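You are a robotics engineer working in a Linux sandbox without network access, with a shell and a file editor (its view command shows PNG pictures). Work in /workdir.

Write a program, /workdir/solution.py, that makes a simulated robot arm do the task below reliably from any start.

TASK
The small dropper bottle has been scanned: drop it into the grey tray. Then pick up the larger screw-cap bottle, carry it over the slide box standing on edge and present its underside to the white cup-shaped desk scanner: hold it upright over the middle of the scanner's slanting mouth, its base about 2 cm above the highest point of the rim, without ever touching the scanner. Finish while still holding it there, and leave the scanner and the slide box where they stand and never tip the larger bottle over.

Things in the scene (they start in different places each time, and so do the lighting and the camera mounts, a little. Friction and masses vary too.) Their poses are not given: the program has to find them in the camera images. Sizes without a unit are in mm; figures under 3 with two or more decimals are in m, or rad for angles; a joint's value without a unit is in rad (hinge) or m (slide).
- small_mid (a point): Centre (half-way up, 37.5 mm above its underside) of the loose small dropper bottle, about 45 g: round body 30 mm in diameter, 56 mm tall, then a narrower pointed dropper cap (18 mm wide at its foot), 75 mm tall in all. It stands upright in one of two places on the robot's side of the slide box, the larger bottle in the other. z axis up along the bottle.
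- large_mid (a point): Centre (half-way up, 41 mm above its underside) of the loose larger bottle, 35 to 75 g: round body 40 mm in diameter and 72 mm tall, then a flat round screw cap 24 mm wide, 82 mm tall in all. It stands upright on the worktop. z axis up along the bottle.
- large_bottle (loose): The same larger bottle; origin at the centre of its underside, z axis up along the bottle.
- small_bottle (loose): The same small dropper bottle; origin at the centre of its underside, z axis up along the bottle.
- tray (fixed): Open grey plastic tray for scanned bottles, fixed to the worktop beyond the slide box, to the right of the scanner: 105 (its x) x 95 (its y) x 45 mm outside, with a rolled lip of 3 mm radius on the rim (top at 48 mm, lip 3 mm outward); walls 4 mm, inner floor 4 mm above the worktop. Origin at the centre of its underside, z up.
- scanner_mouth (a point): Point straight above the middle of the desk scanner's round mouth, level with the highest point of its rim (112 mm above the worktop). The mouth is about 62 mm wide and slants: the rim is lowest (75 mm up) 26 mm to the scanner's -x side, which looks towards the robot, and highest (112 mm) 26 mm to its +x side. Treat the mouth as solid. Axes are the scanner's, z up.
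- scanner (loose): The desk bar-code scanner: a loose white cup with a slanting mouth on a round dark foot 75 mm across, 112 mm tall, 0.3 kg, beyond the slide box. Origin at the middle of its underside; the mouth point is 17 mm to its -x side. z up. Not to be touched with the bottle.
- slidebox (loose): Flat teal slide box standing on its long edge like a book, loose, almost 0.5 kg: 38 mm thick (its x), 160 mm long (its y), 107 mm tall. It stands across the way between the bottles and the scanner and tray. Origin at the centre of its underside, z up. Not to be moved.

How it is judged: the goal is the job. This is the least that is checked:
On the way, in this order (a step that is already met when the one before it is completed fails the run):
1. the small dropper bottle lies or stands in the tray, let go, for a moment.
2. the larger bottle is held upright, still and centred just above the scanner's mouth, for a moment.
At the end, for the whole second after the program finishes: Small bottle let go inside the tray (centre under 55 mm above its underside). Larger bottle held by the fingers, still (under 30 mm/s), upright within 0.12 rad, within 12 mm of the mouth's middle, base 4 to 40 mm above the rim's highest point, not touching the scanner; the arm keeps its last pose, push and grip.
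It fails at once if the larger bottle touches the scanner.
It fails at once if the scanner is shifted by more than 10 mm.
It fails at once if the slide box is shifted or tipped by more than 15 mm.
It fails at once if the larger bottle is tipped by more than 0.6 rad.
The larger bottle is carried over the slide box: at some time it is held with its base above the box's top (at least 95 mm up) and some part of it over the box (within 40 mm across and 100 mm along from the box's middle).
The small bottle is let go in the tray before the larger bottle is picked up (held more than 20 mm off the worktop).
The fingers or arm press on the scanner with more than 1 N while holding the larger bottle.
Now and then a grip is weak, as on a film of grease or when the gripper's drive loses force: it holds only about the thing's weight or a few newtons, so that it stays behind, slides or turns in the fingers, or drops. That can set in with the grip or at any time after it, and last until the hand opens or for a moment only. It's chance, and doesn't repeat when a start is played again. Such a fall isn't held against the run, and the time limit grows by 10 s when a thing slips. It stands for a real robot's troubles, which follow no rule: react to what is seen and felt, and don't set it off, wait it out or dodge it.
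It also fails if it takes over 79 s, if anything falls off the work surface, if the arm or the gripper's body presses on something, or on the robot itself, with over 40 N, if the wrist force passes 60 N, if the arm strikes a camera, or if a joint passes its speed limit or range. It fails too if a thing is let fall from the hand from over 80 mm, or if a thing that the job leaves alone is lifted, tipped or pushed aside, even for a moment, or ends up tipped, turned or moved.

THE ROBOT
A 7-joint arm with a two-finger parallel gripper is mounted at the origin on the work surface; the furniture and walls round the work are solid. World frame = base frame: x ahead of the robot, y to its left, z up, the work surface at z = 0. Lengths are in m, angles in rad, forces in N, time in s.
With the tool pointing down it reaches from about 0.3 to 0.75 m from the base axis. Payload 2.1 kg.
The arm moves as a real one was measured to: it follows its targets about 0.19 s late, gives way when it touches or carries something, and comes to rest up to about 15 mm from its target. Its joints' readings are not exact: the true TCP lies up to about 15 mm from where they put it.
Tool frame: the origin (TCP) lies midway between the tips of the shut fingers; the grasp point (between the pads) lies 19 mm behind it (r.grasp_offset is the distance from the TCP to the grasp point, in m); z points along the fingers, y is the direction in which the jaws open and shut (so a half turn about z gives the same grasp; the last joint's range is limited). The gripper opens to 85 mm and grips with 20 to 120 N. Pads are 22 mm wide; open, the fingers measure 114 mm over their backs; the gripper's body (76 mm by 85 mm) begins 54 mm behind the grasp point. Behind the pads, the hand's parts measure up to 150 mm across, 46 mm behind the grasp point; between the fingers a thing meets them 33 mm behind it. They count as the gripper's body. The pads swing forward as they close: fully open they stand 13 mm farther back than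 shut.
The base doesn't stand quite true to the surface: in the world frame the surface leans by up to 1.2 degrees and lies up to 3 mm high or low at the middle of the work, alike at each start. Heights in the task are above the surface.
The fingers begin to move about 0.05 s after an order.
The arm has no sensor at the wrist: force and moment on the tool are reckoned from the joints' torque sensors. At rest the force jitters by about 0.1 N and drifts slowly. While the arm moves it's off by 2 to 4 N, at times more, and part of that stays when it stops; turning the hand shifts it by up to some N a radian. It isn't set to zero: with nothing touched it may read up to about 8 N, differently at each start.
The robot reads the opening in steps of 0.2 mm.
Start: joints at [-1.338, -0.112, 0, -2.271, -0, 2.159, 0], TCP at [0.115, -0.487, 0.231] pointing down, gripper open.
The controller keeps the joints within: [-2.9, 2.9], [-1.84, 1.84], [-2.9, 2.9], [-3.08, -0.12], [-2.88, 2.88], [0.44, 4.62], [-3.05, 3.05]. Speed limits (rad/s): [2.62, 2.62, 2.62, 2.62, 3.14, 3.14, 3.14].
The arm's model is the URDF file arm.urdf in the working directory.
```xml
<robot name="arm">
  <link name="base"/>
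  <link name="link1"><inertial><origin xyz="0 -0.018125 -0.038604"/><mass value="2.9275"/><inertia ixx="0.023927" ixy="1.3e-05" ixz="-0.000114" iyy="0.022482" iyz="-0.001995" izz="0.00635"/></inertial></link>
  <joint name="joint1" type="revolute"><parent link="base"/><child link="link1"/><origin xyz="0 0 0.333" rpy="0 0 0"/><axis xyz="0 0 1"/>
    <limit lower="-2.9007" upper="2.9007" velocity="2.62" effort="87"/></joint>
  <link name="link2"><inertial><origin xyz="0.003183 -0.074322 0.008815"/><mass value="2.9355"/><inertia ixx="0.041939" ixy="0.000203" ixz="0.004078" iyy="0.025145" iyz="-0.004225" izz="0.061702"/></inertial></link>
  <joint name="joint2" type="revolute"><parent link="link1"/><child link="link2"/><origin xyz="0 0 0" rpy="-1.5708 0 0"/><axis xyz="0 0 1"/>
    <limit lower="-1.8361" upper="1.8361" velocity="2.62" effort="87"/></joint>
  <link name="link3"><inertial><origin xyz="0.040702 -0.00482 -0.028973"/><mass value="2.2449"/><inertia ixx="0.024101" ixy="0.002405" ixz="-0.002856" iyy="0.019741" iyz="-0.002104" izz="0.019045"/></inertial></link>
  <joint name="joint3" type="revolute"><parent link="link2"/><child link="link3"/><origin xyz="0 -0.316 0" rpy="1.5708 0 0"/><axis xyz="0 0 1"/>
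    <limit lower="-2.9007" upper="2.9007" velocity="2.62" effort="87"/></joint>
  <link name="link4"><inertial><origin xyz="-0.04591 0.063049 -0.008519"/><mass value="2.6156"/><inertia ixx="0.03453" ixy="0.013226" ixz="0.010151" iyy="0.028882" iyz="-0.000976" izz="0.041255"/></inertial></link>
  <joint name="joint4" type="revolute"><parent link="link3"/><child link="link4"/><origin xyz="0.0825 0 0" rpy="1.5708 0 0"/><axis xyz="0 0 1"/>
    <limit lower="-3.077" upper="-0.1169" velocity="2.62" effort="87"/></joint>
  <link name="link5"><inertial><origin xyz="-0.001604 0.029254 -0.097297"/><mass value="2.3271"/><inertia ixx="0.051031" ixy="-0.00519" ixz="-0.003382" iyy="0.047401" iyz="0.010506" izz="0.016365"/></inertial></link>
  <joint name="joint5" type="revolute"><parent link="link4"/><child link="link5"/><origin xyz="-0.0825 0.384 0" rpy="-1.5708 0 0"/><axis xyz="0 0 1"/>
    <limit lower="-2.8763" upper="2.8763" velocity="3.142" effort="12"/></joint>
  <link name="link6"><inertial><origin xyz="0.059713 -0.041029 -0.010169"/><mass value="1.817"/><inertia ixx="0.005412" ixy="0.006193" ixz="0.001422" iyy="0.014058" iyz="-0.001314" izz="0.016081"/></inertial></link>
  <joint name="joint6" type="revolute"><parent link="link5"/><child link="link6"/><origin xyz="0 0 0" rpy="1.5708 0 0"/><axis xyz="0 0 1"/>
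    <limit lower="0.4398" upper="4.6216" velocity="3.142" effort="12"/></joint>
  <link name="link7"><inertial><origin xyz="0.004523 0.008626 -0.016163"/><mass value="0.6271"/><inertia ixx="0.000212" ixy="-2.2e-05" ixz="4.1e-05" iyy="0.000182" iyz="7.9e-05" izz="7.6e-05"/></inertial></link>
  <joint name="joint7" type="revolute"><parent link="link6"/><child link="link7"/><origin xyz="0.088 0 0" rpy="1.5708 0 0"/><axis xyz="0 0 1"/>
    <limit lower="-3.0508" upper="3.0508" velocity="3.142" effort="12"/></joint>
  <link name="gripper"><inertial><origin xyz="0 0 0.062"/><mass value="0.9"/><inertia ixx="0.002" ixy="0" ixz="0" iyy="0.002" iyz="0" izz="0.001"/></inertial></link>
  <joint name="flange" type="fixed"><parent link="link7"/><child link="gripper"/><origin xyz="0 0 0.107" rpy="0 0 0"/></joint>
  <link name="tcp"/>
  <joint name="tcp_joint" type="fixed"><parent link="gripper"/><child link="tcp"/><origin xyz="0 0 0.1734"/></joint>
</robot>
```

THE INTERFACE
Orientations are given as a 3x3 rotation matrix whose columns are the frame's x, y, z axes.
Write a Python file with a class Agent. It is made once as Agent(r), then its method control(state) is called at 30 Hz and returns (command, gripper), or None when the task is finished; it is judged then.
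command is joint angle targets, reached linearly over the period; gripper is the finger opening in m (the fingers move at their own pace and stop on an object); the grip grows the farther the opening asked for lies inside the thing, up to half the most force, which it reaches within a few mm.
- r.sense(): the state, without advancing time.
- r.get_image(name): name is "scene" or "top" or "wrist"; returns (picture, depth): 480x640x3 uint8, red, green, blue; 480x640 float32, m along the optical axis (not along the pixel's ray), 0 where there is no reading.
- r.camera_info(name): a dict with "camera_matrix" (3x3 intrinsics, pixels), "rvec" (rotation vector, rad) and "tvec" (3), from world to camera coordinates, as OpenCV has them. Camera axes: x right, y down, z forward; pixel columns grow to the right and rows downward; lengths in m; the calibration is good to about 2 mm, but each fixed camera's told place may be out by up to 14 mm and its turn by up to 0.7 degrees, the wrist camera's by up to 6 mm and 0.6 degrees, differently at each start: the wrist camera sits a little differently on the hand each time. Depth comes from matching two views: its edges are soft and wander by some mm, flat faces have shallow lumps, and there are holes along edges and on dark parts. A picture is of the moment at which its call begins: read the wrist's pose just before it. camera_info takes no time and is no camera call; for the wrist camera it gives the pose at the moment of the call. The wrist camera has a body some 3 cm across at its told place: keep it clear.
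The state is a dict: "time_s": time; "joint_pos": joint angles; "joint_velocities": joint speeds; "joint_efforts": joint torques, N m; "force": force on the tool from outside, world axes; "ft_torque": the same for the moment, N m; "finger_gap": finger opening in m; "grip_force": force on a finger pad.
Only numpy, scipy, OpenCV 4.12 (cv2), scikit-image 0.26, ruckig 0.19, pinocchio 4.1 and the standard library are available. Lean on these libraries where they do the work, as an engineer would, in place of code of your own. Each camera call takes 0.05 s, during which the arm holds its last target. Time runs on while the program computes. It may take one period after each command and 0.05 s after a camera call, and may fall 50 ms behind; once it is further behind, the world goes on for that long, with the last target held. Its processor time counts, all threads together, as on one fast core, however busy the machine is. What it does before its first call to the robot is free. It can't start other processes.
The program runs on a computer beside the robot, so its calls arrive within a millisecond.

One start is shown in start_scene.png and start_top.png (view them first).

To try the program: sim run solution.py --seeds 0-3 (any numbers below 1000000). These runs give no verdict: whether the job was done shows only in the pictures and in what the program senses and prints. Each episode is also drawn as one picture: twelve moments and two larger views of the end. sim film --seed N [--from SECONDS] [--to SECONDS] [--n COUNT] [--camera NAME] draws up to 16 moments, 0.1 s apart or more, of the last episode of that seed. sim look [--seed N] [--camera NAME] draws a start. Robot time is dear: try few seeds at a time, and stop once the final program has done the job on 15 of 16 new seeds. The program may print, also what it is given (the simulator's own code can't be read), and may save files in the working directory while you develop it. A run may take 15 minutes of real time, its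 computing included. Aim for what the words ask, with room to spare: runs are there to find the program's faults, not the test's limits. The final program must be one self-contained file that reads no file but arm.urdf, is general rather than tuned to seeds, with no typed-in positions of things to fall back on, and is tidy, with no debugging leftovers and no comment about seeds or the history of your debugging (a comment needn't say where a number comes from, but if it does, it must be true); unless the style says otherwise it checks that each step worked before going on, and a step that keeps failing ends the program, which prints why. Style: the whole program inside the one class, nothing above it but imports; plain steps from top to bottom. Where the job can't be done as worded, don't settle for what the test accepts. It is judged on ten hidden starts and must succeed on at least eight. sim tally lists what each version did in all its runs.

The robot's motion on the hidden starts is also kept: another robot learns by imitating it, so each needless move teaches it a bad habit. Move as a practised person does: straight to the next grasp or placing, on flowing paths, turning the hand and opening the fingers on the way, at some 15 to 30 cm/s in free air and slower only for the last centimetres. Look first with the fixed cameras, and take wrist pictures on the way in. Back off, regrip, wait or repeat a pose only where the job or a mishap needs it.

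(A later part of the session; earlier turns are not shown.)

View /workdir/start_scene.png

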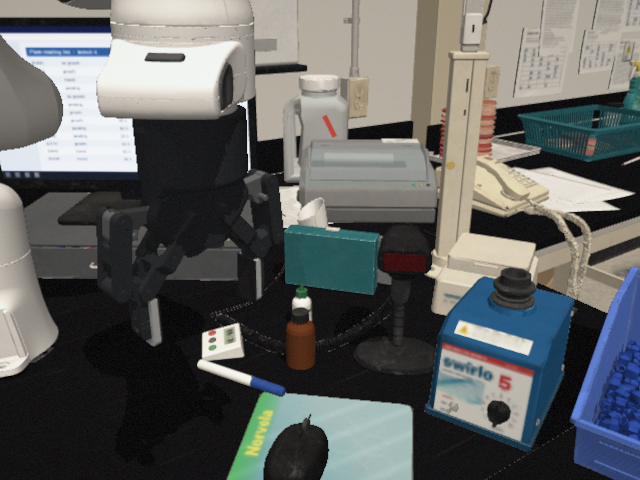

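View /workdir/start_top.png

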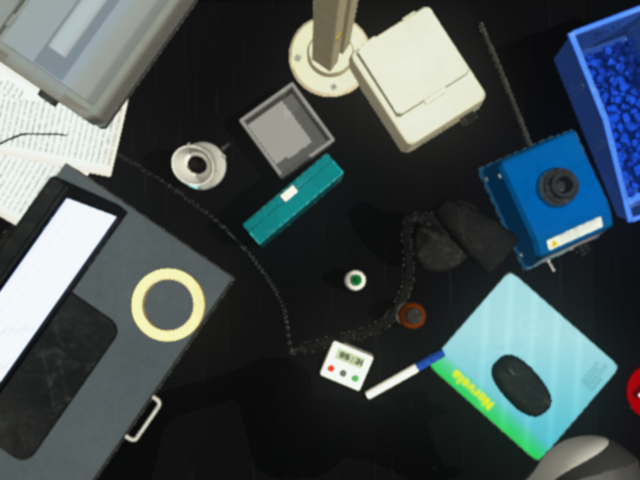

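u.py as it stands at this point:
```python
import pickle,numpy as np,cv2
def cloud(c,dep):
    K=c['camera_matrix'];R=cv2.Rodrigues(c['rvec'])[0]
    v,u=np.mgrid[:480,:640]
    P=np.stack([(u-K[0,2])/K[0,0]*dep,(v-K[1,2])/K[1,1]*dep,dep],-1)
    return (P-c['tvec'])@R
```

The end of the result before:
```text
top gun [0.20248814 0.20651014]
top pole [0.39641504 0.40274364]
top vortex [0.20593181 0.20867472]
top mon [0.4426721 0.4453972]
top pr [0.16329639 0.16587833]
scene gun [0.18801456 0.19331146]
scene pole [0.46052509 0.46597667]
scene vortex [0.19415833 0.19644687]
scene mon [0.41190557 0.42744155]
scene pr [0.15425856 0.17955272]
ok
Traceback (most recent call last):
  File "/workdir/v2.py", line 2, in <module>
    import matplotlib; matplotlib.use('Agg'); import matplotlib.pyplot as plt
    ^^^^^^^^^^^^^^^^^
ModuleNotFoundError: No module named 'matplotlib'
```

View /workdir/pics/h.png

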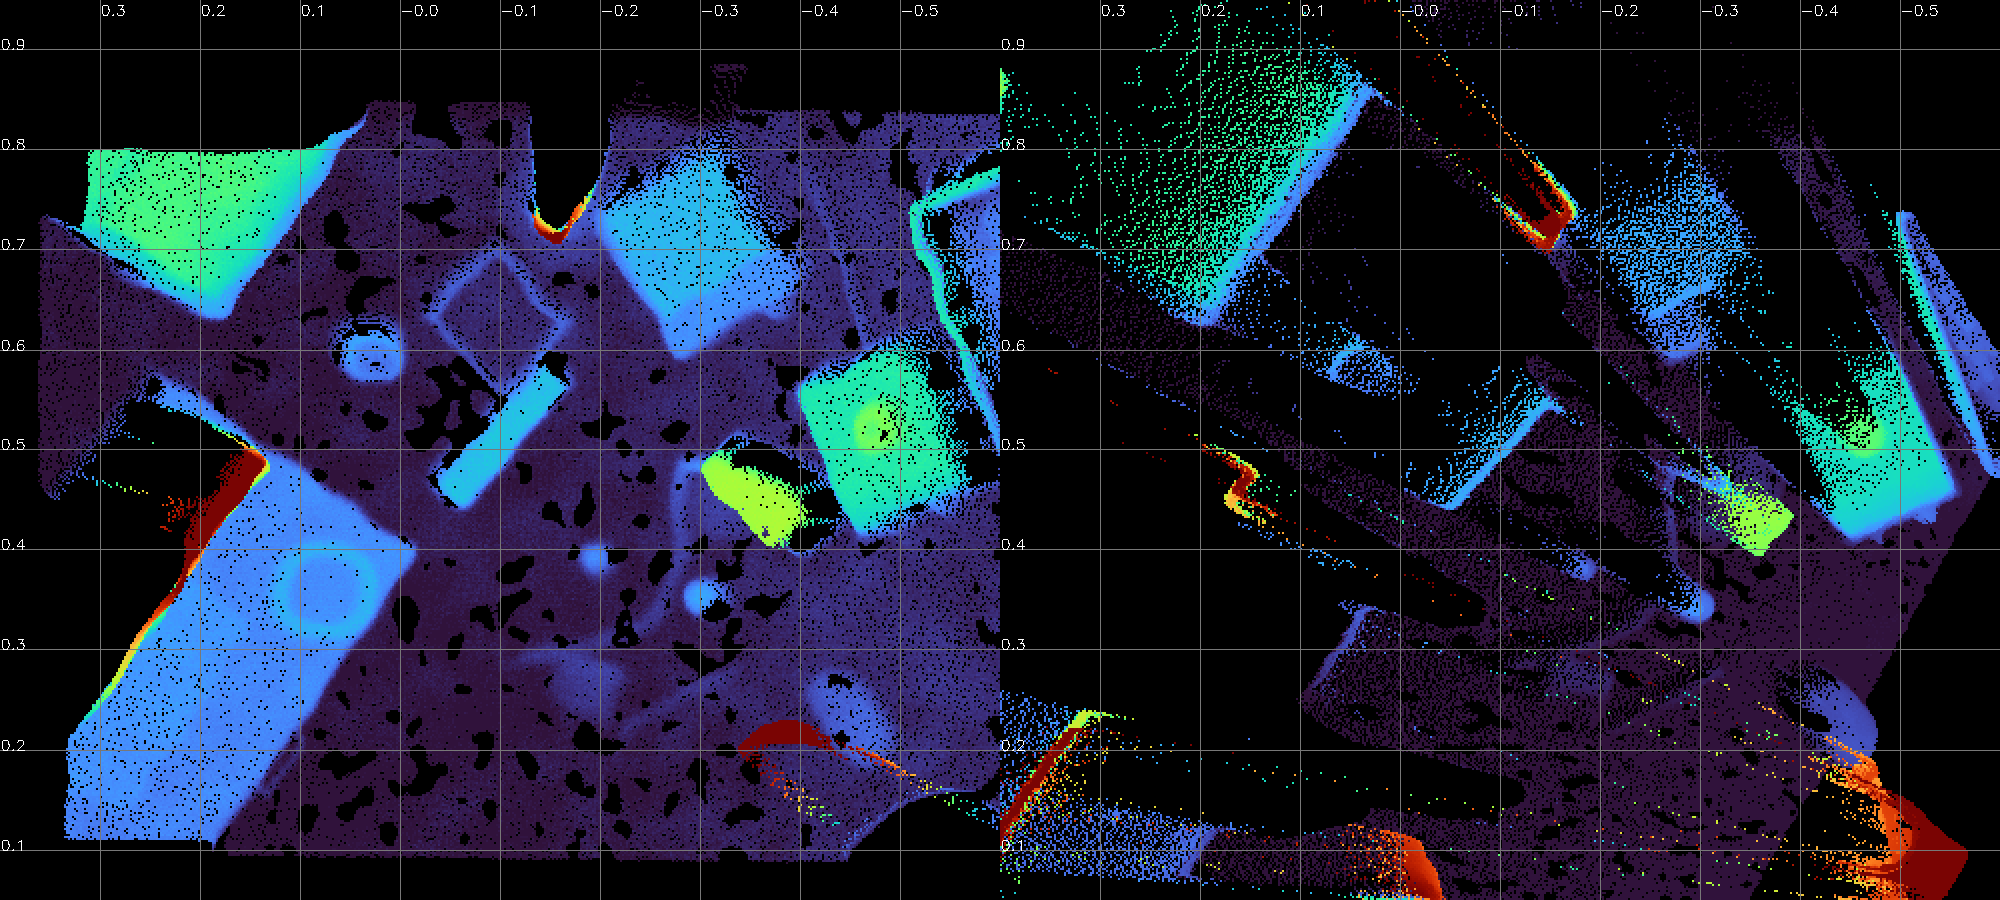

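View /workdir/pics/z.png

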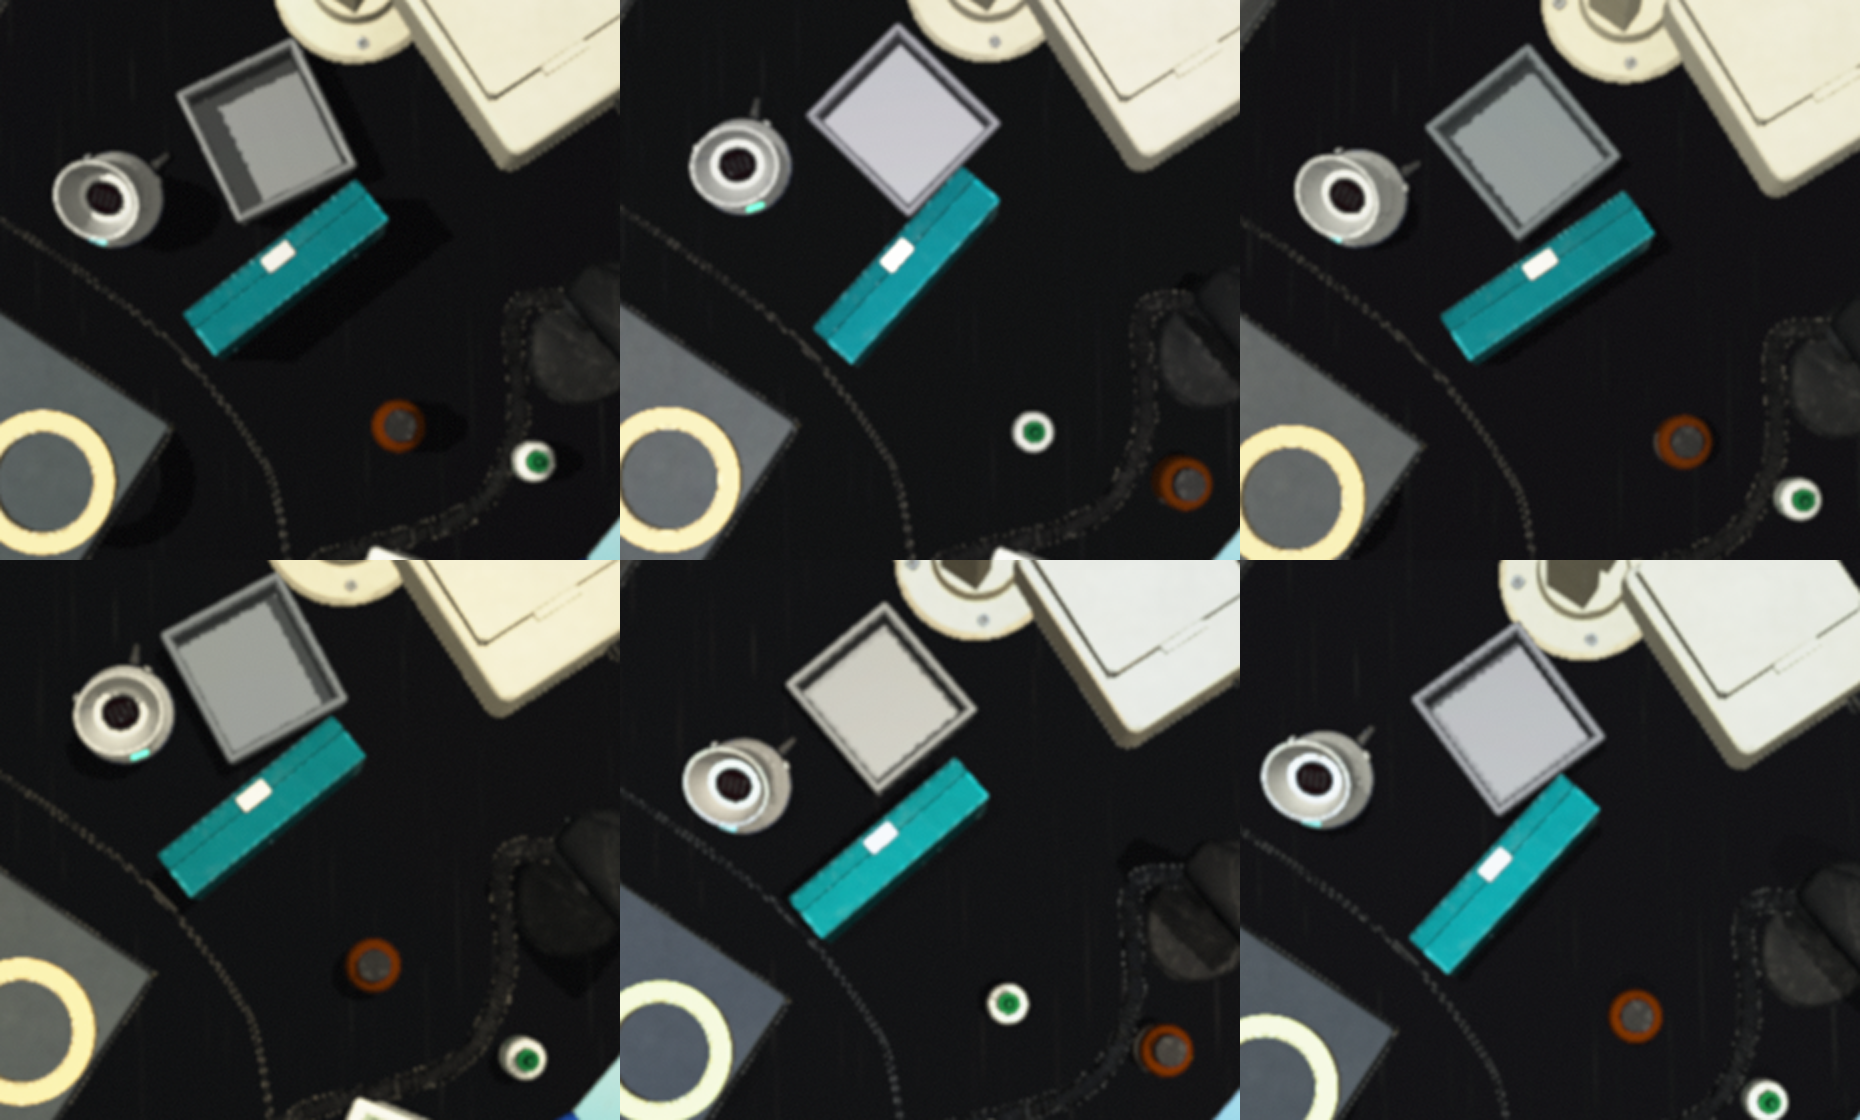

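```bash
cd /workdir; cat >> u.py <<'E'
import pinocchio as pin
np.set_printoptions(precision=4,suppress=True,linewidth=170)
M=pin.buildModelFromUrdf('arm.urdf');D=M.createData();F=M.getFrameId('tcp')
def fk(q):
    pin.framesForwardKinematics(M,D,np.array(q));return D.oMf[F].homogeneous.copy()
E
cat > v3.py <<'E'
from u import *
o=[];o2=[]
for k in range(6):
    d=pickle.load(open(f'data/cap{k}.pkl','rb'));c,im,dep=d['wrist'];T=fk(d['st']['joint_pos'])
    P=(cloud(c,dep)-T[:3,3])@T[:3,:3]
    R=cv2.Rodrigues(c['rvec'])[0]
    if k==0:print(T,(-R.T@c['tvec']-T[:3,3])@T[:3,:3],R@T[:3,:3])
    m=(dep>0)&(dep<.2);Q=P[m];col=im[m]
    a=np.zeros((600,640,3),'u1')+40
    for off,ax in((150,0),(330,2)):
        i=(off+Q[:,ax]*4000*(1 if ax==0 else -1)).astype(int);j=(320+Q[:,1]*4000).astype(int);ok=(i>=0)&(i<600)&(j>=0)&(j<640)
        a[i[ok],j[ok]]=cv2.applyColorMap(np.clip((Q[ok,2-ax]+(.07 if ax==0 else .03))/.07*255,0,255).astype('u1'),cv2.COLORMAP_TURBO)[:,0]
        cv2.line(a,(0,off),(640,off),(255,255,255))
    for y in(-.0425,0,.0425):cv2.line(a,(int(320+y*4000),0),(int(320+y*4000),600),(255,255,255))
    o.append(np.vstack([np.clip((im[320:,:,::-1]/255)**.5*255,0,255).astype('u1'),a]))
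cv2.imwrite('pics/f.png',np.vstack([np.hstack(o[:3]),np.hstack(o[3:])]))
E
python v3.py
```

View /workdir/pics/f.png

```text
[[ 0.2308 -0.973   0.0003  0.1154]
 [-0.973  -0.2308 -0.0011 -0.4867]
 [ 0.0011 -0.     -1.      0.2318]
 [ 0.      0.      0.      1.    ]] [-0.065  -0.0108 -0.1438] [[-0.0002 -1.     -0.0007]
 [ 0.9658 -0.     -0.2593]
 [ 0.2593 -0.0008  0.9658]]
```

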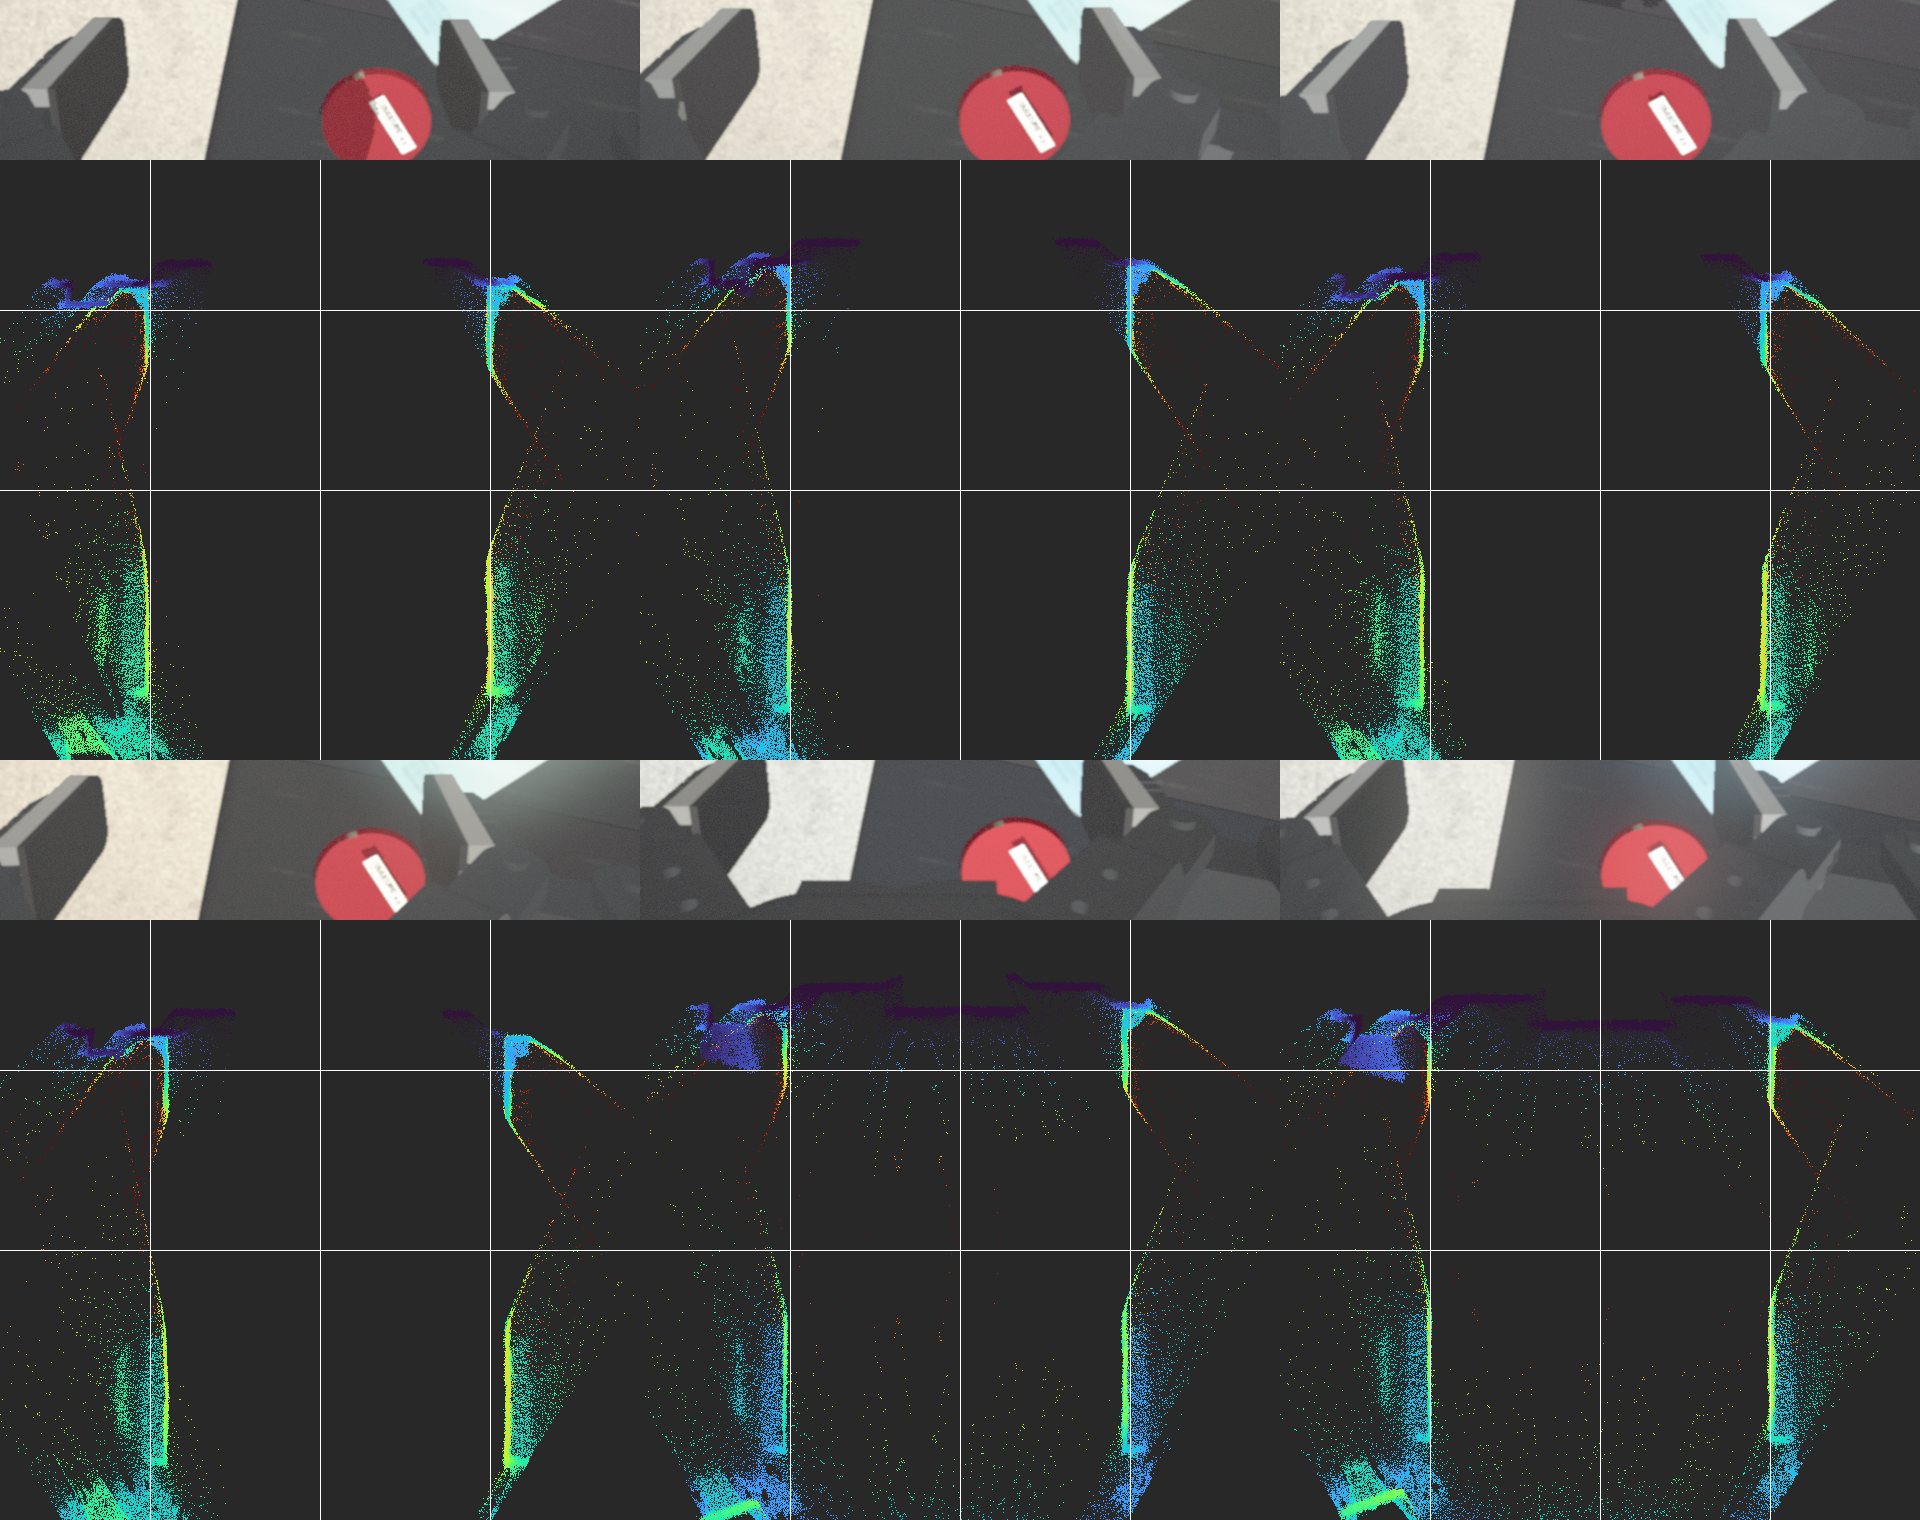

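```bash
cd /workdir; cat > v4.py <<'E'
from u import *
import time
from scipy import ndimage as ndi
o=[]
for k in range(6):
    d=pickle.load(open(f'data/cap{k}.pkl','rb'));c,im,dep=d['top'];P=cloud(c,dep)
    hsv=cv2.cvtColor(im,cv2.COLOR_RGB2HSV)
    Q=P[(dep>0)&(hsv[...,2]<60)&(abs(P[...,2])<.05)][::20];A=np.c_[Q[:,:2],np.ones(len(Q))];m=np.ones(len(Q),bool)
    for t in(.02,.01,.006,.004):
        pl=np.linalg.lstsq(A[m],Q[m,2],rcond=None)[0];m=abs(A@pl-Q[:,2])<t
    H=P[...,2]-P[...,:2]@pl[:2]-pl[2];print(k,pl,np.median(hsv[abs(H)<.003],axis=0))
    h,s,v=[hsv[...,i].astype(int) for i in range(3)]
    ms=dict(teal=(h>80)&(h<97)&(s>130)&(v>60),brown=(h<22)&(s>130)&(v>45),green=(h>55)&(h<82)&(s>90)&(v>45),pale=(s<60)&(v>70))
    a=np.zeros_like(im)
    for (n,m),cl in zip(ms.items(),[(255,255,0),(0,80,255),(0,255,0),(200,200,200)]):
        a[m]=cl
        L,N=ndi.label(m)
        for i in range(1,N+1):
            b=(L==i)
            if b.sum()>25 and (b&(dep>0)).sum()>10:
                p=np.median(P[b&(dep>0)],0)
                if .25<p[0]<.7 and -.36<p[1]<.12 and (n!='pale' or b.sum()>120):print('  ',n,b.sum(),p,np.percentile(H[b&(dep>0)],[10,50,90]),np.median(hsv[b],0))
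    o.append(a)
cv2.imwrite('pics/m.png',np.vstack([np.hstack(o[:3]),np.hstack(o[3:])]))
E
python v4.py
```

View /workdir/pics/m.png

```text
0 [ 0.0176 -0.0102 -0.0028] [120.  30.  17.]
   teal 2851 [ 0.5145 -0.092   0.1071] [0.0809 0.0999 0.1061] [ 91. 220. 128.]
   brown 325 [ 0.4054 -0.1649  0.0638] [0.0424 0.0579 0.0733] [ 11. 237.  80.]
   green 84 [ 0.3731 -0.2748  0.065 ] [0.0465 0.0584 0.0651] [ 70.  182.  106.5]
   pale 18144 [ 0.6934 -0.2377  0.0722] [0.0052 0.0603 0.0883] [ 26.  32. 236.]
   pale 1811 [0.5803 0.0392 0.0629] [0.0182 0.0561 0.078 ] [ 27.  21. 117.]
   pale 161 [ 0.5285 -0.0864  0.1115] [0.0915 0.104  0.1079] [ 25.  14. 239.]
   pale 1882 [0.3695 0.0924 0.0772] [0.0691 0.0743 0.0829] [83. 19. 96.]
   pale 277 [ 0.3749 -0.2702  0.0444] [0.0215 0.0379 0.0548] [ 28.  24. 175.]
   pale 1683 [ 0.2757 -0.1702  0.0187] [0.0049 0.0149 0.0212] [ 28.  12. 241.]
1 [ 0.0116 -0.0213 -0.0037] [100.  27.  19.]
   teal 2930 [ 0.5084 -0.1051  0.1012] [0.0761 0.0968 0.1024] [ 92. 219. 154.]
   brown 376 [ 0.3551 -0.2983  0.0635] [0.0233 0.0571 0.0726] [ 12. 231.  84.]
   green 76 [ 0.3895 -0.1937  0.0653] [0.0533 0.0604 0.0678] [ 71.  180.5 106. ]
   pale 4746 [ 0.6322 -0.0993  0.0142] [0.0021 0.0085 0.0317] [125.   8. 203.]
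   pale 1681 [0.5935 0.0221 0.0576] [0.0112 0.0549 0.0749] [ 30.   8. 169.]
   pale 166 [ 0.5191 -0.0947  0.1056] [0.0871 0.1012 0.1055] [ 30.    3.5 254. ]
   pale 3315 [0.3582 0.0762 0.079 ] [0.0704 0.0802 0.0944] [ 90.  20. 114.]
   pale 278 [ 0.3889 -0.1927  0.0431] [0.0186 0.038  0.0567] [ 30.  12. 192.]
   pale 1724 [ 0.265  -0.1875  0.0173] [0.005  0.014  0.0205] [ 30.   6. 239.]
2 [ 0.0117 -0.012  -0.0098] [130.  36.  20.]
   teal 3026 [ 0.5261 -0.1032  0.0953] [0.0783 0.0978 0.104 ] [ 91. 217. 137.]
   brown 393 [ 0.4082 -0.1936  0.0512] [0.03   0.0539 0.0694] [ 12. 229.  84.]
   green 84 [ 0.3639 -0.284   0.0564] [0.051  0.0586 0.0624] [ 70.  178.5 110. ]
   pale 4647 [ 0.6384 -0.0798  0.0062] [0.0007 0.0078 0.0306] [ 84.  12. 154.]
   pale 1979 [0.5893 0.0471 0.0572] [0.0285 0.061  0.0779] [ 30.  15. 156.]
   pale 166 [ 0.5344 -0.0903  0.1022] [0.0974 0.1045 0.1096] [ 26.5   8.  247. ]
   pale 1971 [0.3667 0.0909 0.0659] [0.0682 0.0725 0.0795] [ 83.  10. 103.]
   pale 331 [ 0.3664 -0.2793  0.0356] [0.0173 0.0376 0.0514] [ 33.  19. 181.]
   pale 1789 [ 0.2711 -0.1719  0.0101] [0.0066 0.0146 0.0199] [ 30.  10. 239.]
3 [ 0.0119 -0.0029 -0.0097] [105.  27.  18.]
   teal 3001 [ 0.5032 -0.075   0.0948] [0.0789 0.0982 0.1035] [ 89. 216. 135.]
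   brown 388 [ 0.3936 -0.151   0.044 ] [0.0273 0.0486 0.0648] [ 12.  238.   84.5]
   green 83 [ 0.3199 -0.2619  0.0552] [0.0511 0.0602 0.0655] [ 69. 181. 107.]
   pale 10340 [ 0.6843 -0.2636  0.0824] [0.0578 0.0829 0.0899] [ 26.  37. 244.]
   pale 4667 [ 0.619  -0.0657  0.0057] [0.0014 0.0078 0.0308] [ 43.  11. 160.]
   pale 1702 [0.5804 0.0271 0.0535] [0.0154 0.0565 0.0767] [ 24.  33. 183.]
   pale 171 [ 0.5144 -0.0654  0.0981] [0.0911 0.1013 0.1053] [ 25.  17. 248.]
   pale 1893 [0.349  0.1049 0.0665] [0.0676 0.0723 0.0798] [ 47.  18. 101.]
   pale 303 [ 0.3235 -0.2596  0.0302] [0.0178 0.0352 0.0514] [ 26.  37. 171.]
   pale 1672 [ 0.255  -0.1573  0.0088] [0.0074 0.0149 0.0208] [ 26.  19. 245.]
4 [ 0.0146 -0.0122 -0.015 ] [108.  26.  21.]
   teal 2924 [ 0.5023 -0.0878  0.0898] [0.0705 0.0963 0.1026] [ 90.  220.  167.5]
   teal 30 [ 0.2654 -0.3251 -0.0014] [-0.0001  0.0058  0.0094] [ 82. 138. 212.]
   brown 384 [ 0.3532 -0.2854  0.0449] [0.0347 0.0515 0.0647] [ 11. 239.  93.]
   green 80 [ 0.3901 -0.1697  0.0533] [0.0472 0.0605 0.0665] [ 69.  182.5 133. ]
   pale 13872 [ 0.6976 -0.2668  0.0659] [0.0121 0.0677 0.088 ] [ 43.   7. 233.]
   pale 4539 [ 0.6314 -0.0799  0.0027] [0.0003 0.0075 0.0284] [ 27.  15. 204.]
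   pale 1858 [0.5603 0.0257 0.0451] [0.0117 0.0524 0.0743] [ 25.  24. 176.]
   pale 144 [ 0.5121 -0.0779  0.0955] [0.0974 0.1019 0.1065] [102.   7. 251.]
   pale 273 [ 0.3905 -0.1702  0.0294] [0.0161 0.0366 0.0577] [ 35.  24. 205.]
   pale 1700 [ 0.2647 -0.1729  0.004 ] [0.0029 0.0129 0.0195] [ 93.5   7.  241. ]
5 [ 0.0105 -0.0118 -0.0187] [120.  35.  22.]
   teal 3071 [ 0.4921 -0.0878  0.085 ] [0.0713 0.0974 0.1042] [ 91. 225. 171.]
   brown 389 [ 0.3909 -0.1769  0.0363] [0.0241 0.049  0.0661] [ 12. 242. 101.]
   green 88 [ 0.3257 -0.2709  0.0488] [0.0535 0.0608 0.0664] [ 70.  184.5 136. ]
   pale 27968 [ 0.6935 -0.2339  0.0453] [-0.744   0.0541  0.092 ] [ 38.  13. 197.]
   pale 1941 [0.578  0.0492 0.0431] [0.0167 0.0565 0.076 ] [ 37.  15. 170.]
   pale 151 [ 0.504  -0.0774  0.0873] [0.0941 0.0997 0.1039] [ 97.   5. 249.]
   pale 309 [ 0.3273 -0.2687  0.0221] [0.0184 0.0343 0.0509] [ 45.  15. 209.]
   pale 1795 [ 0.2551 -0.1676  0.0022] [0.006  0.0162 0.023 ] [ 83.   6. 244.]
```

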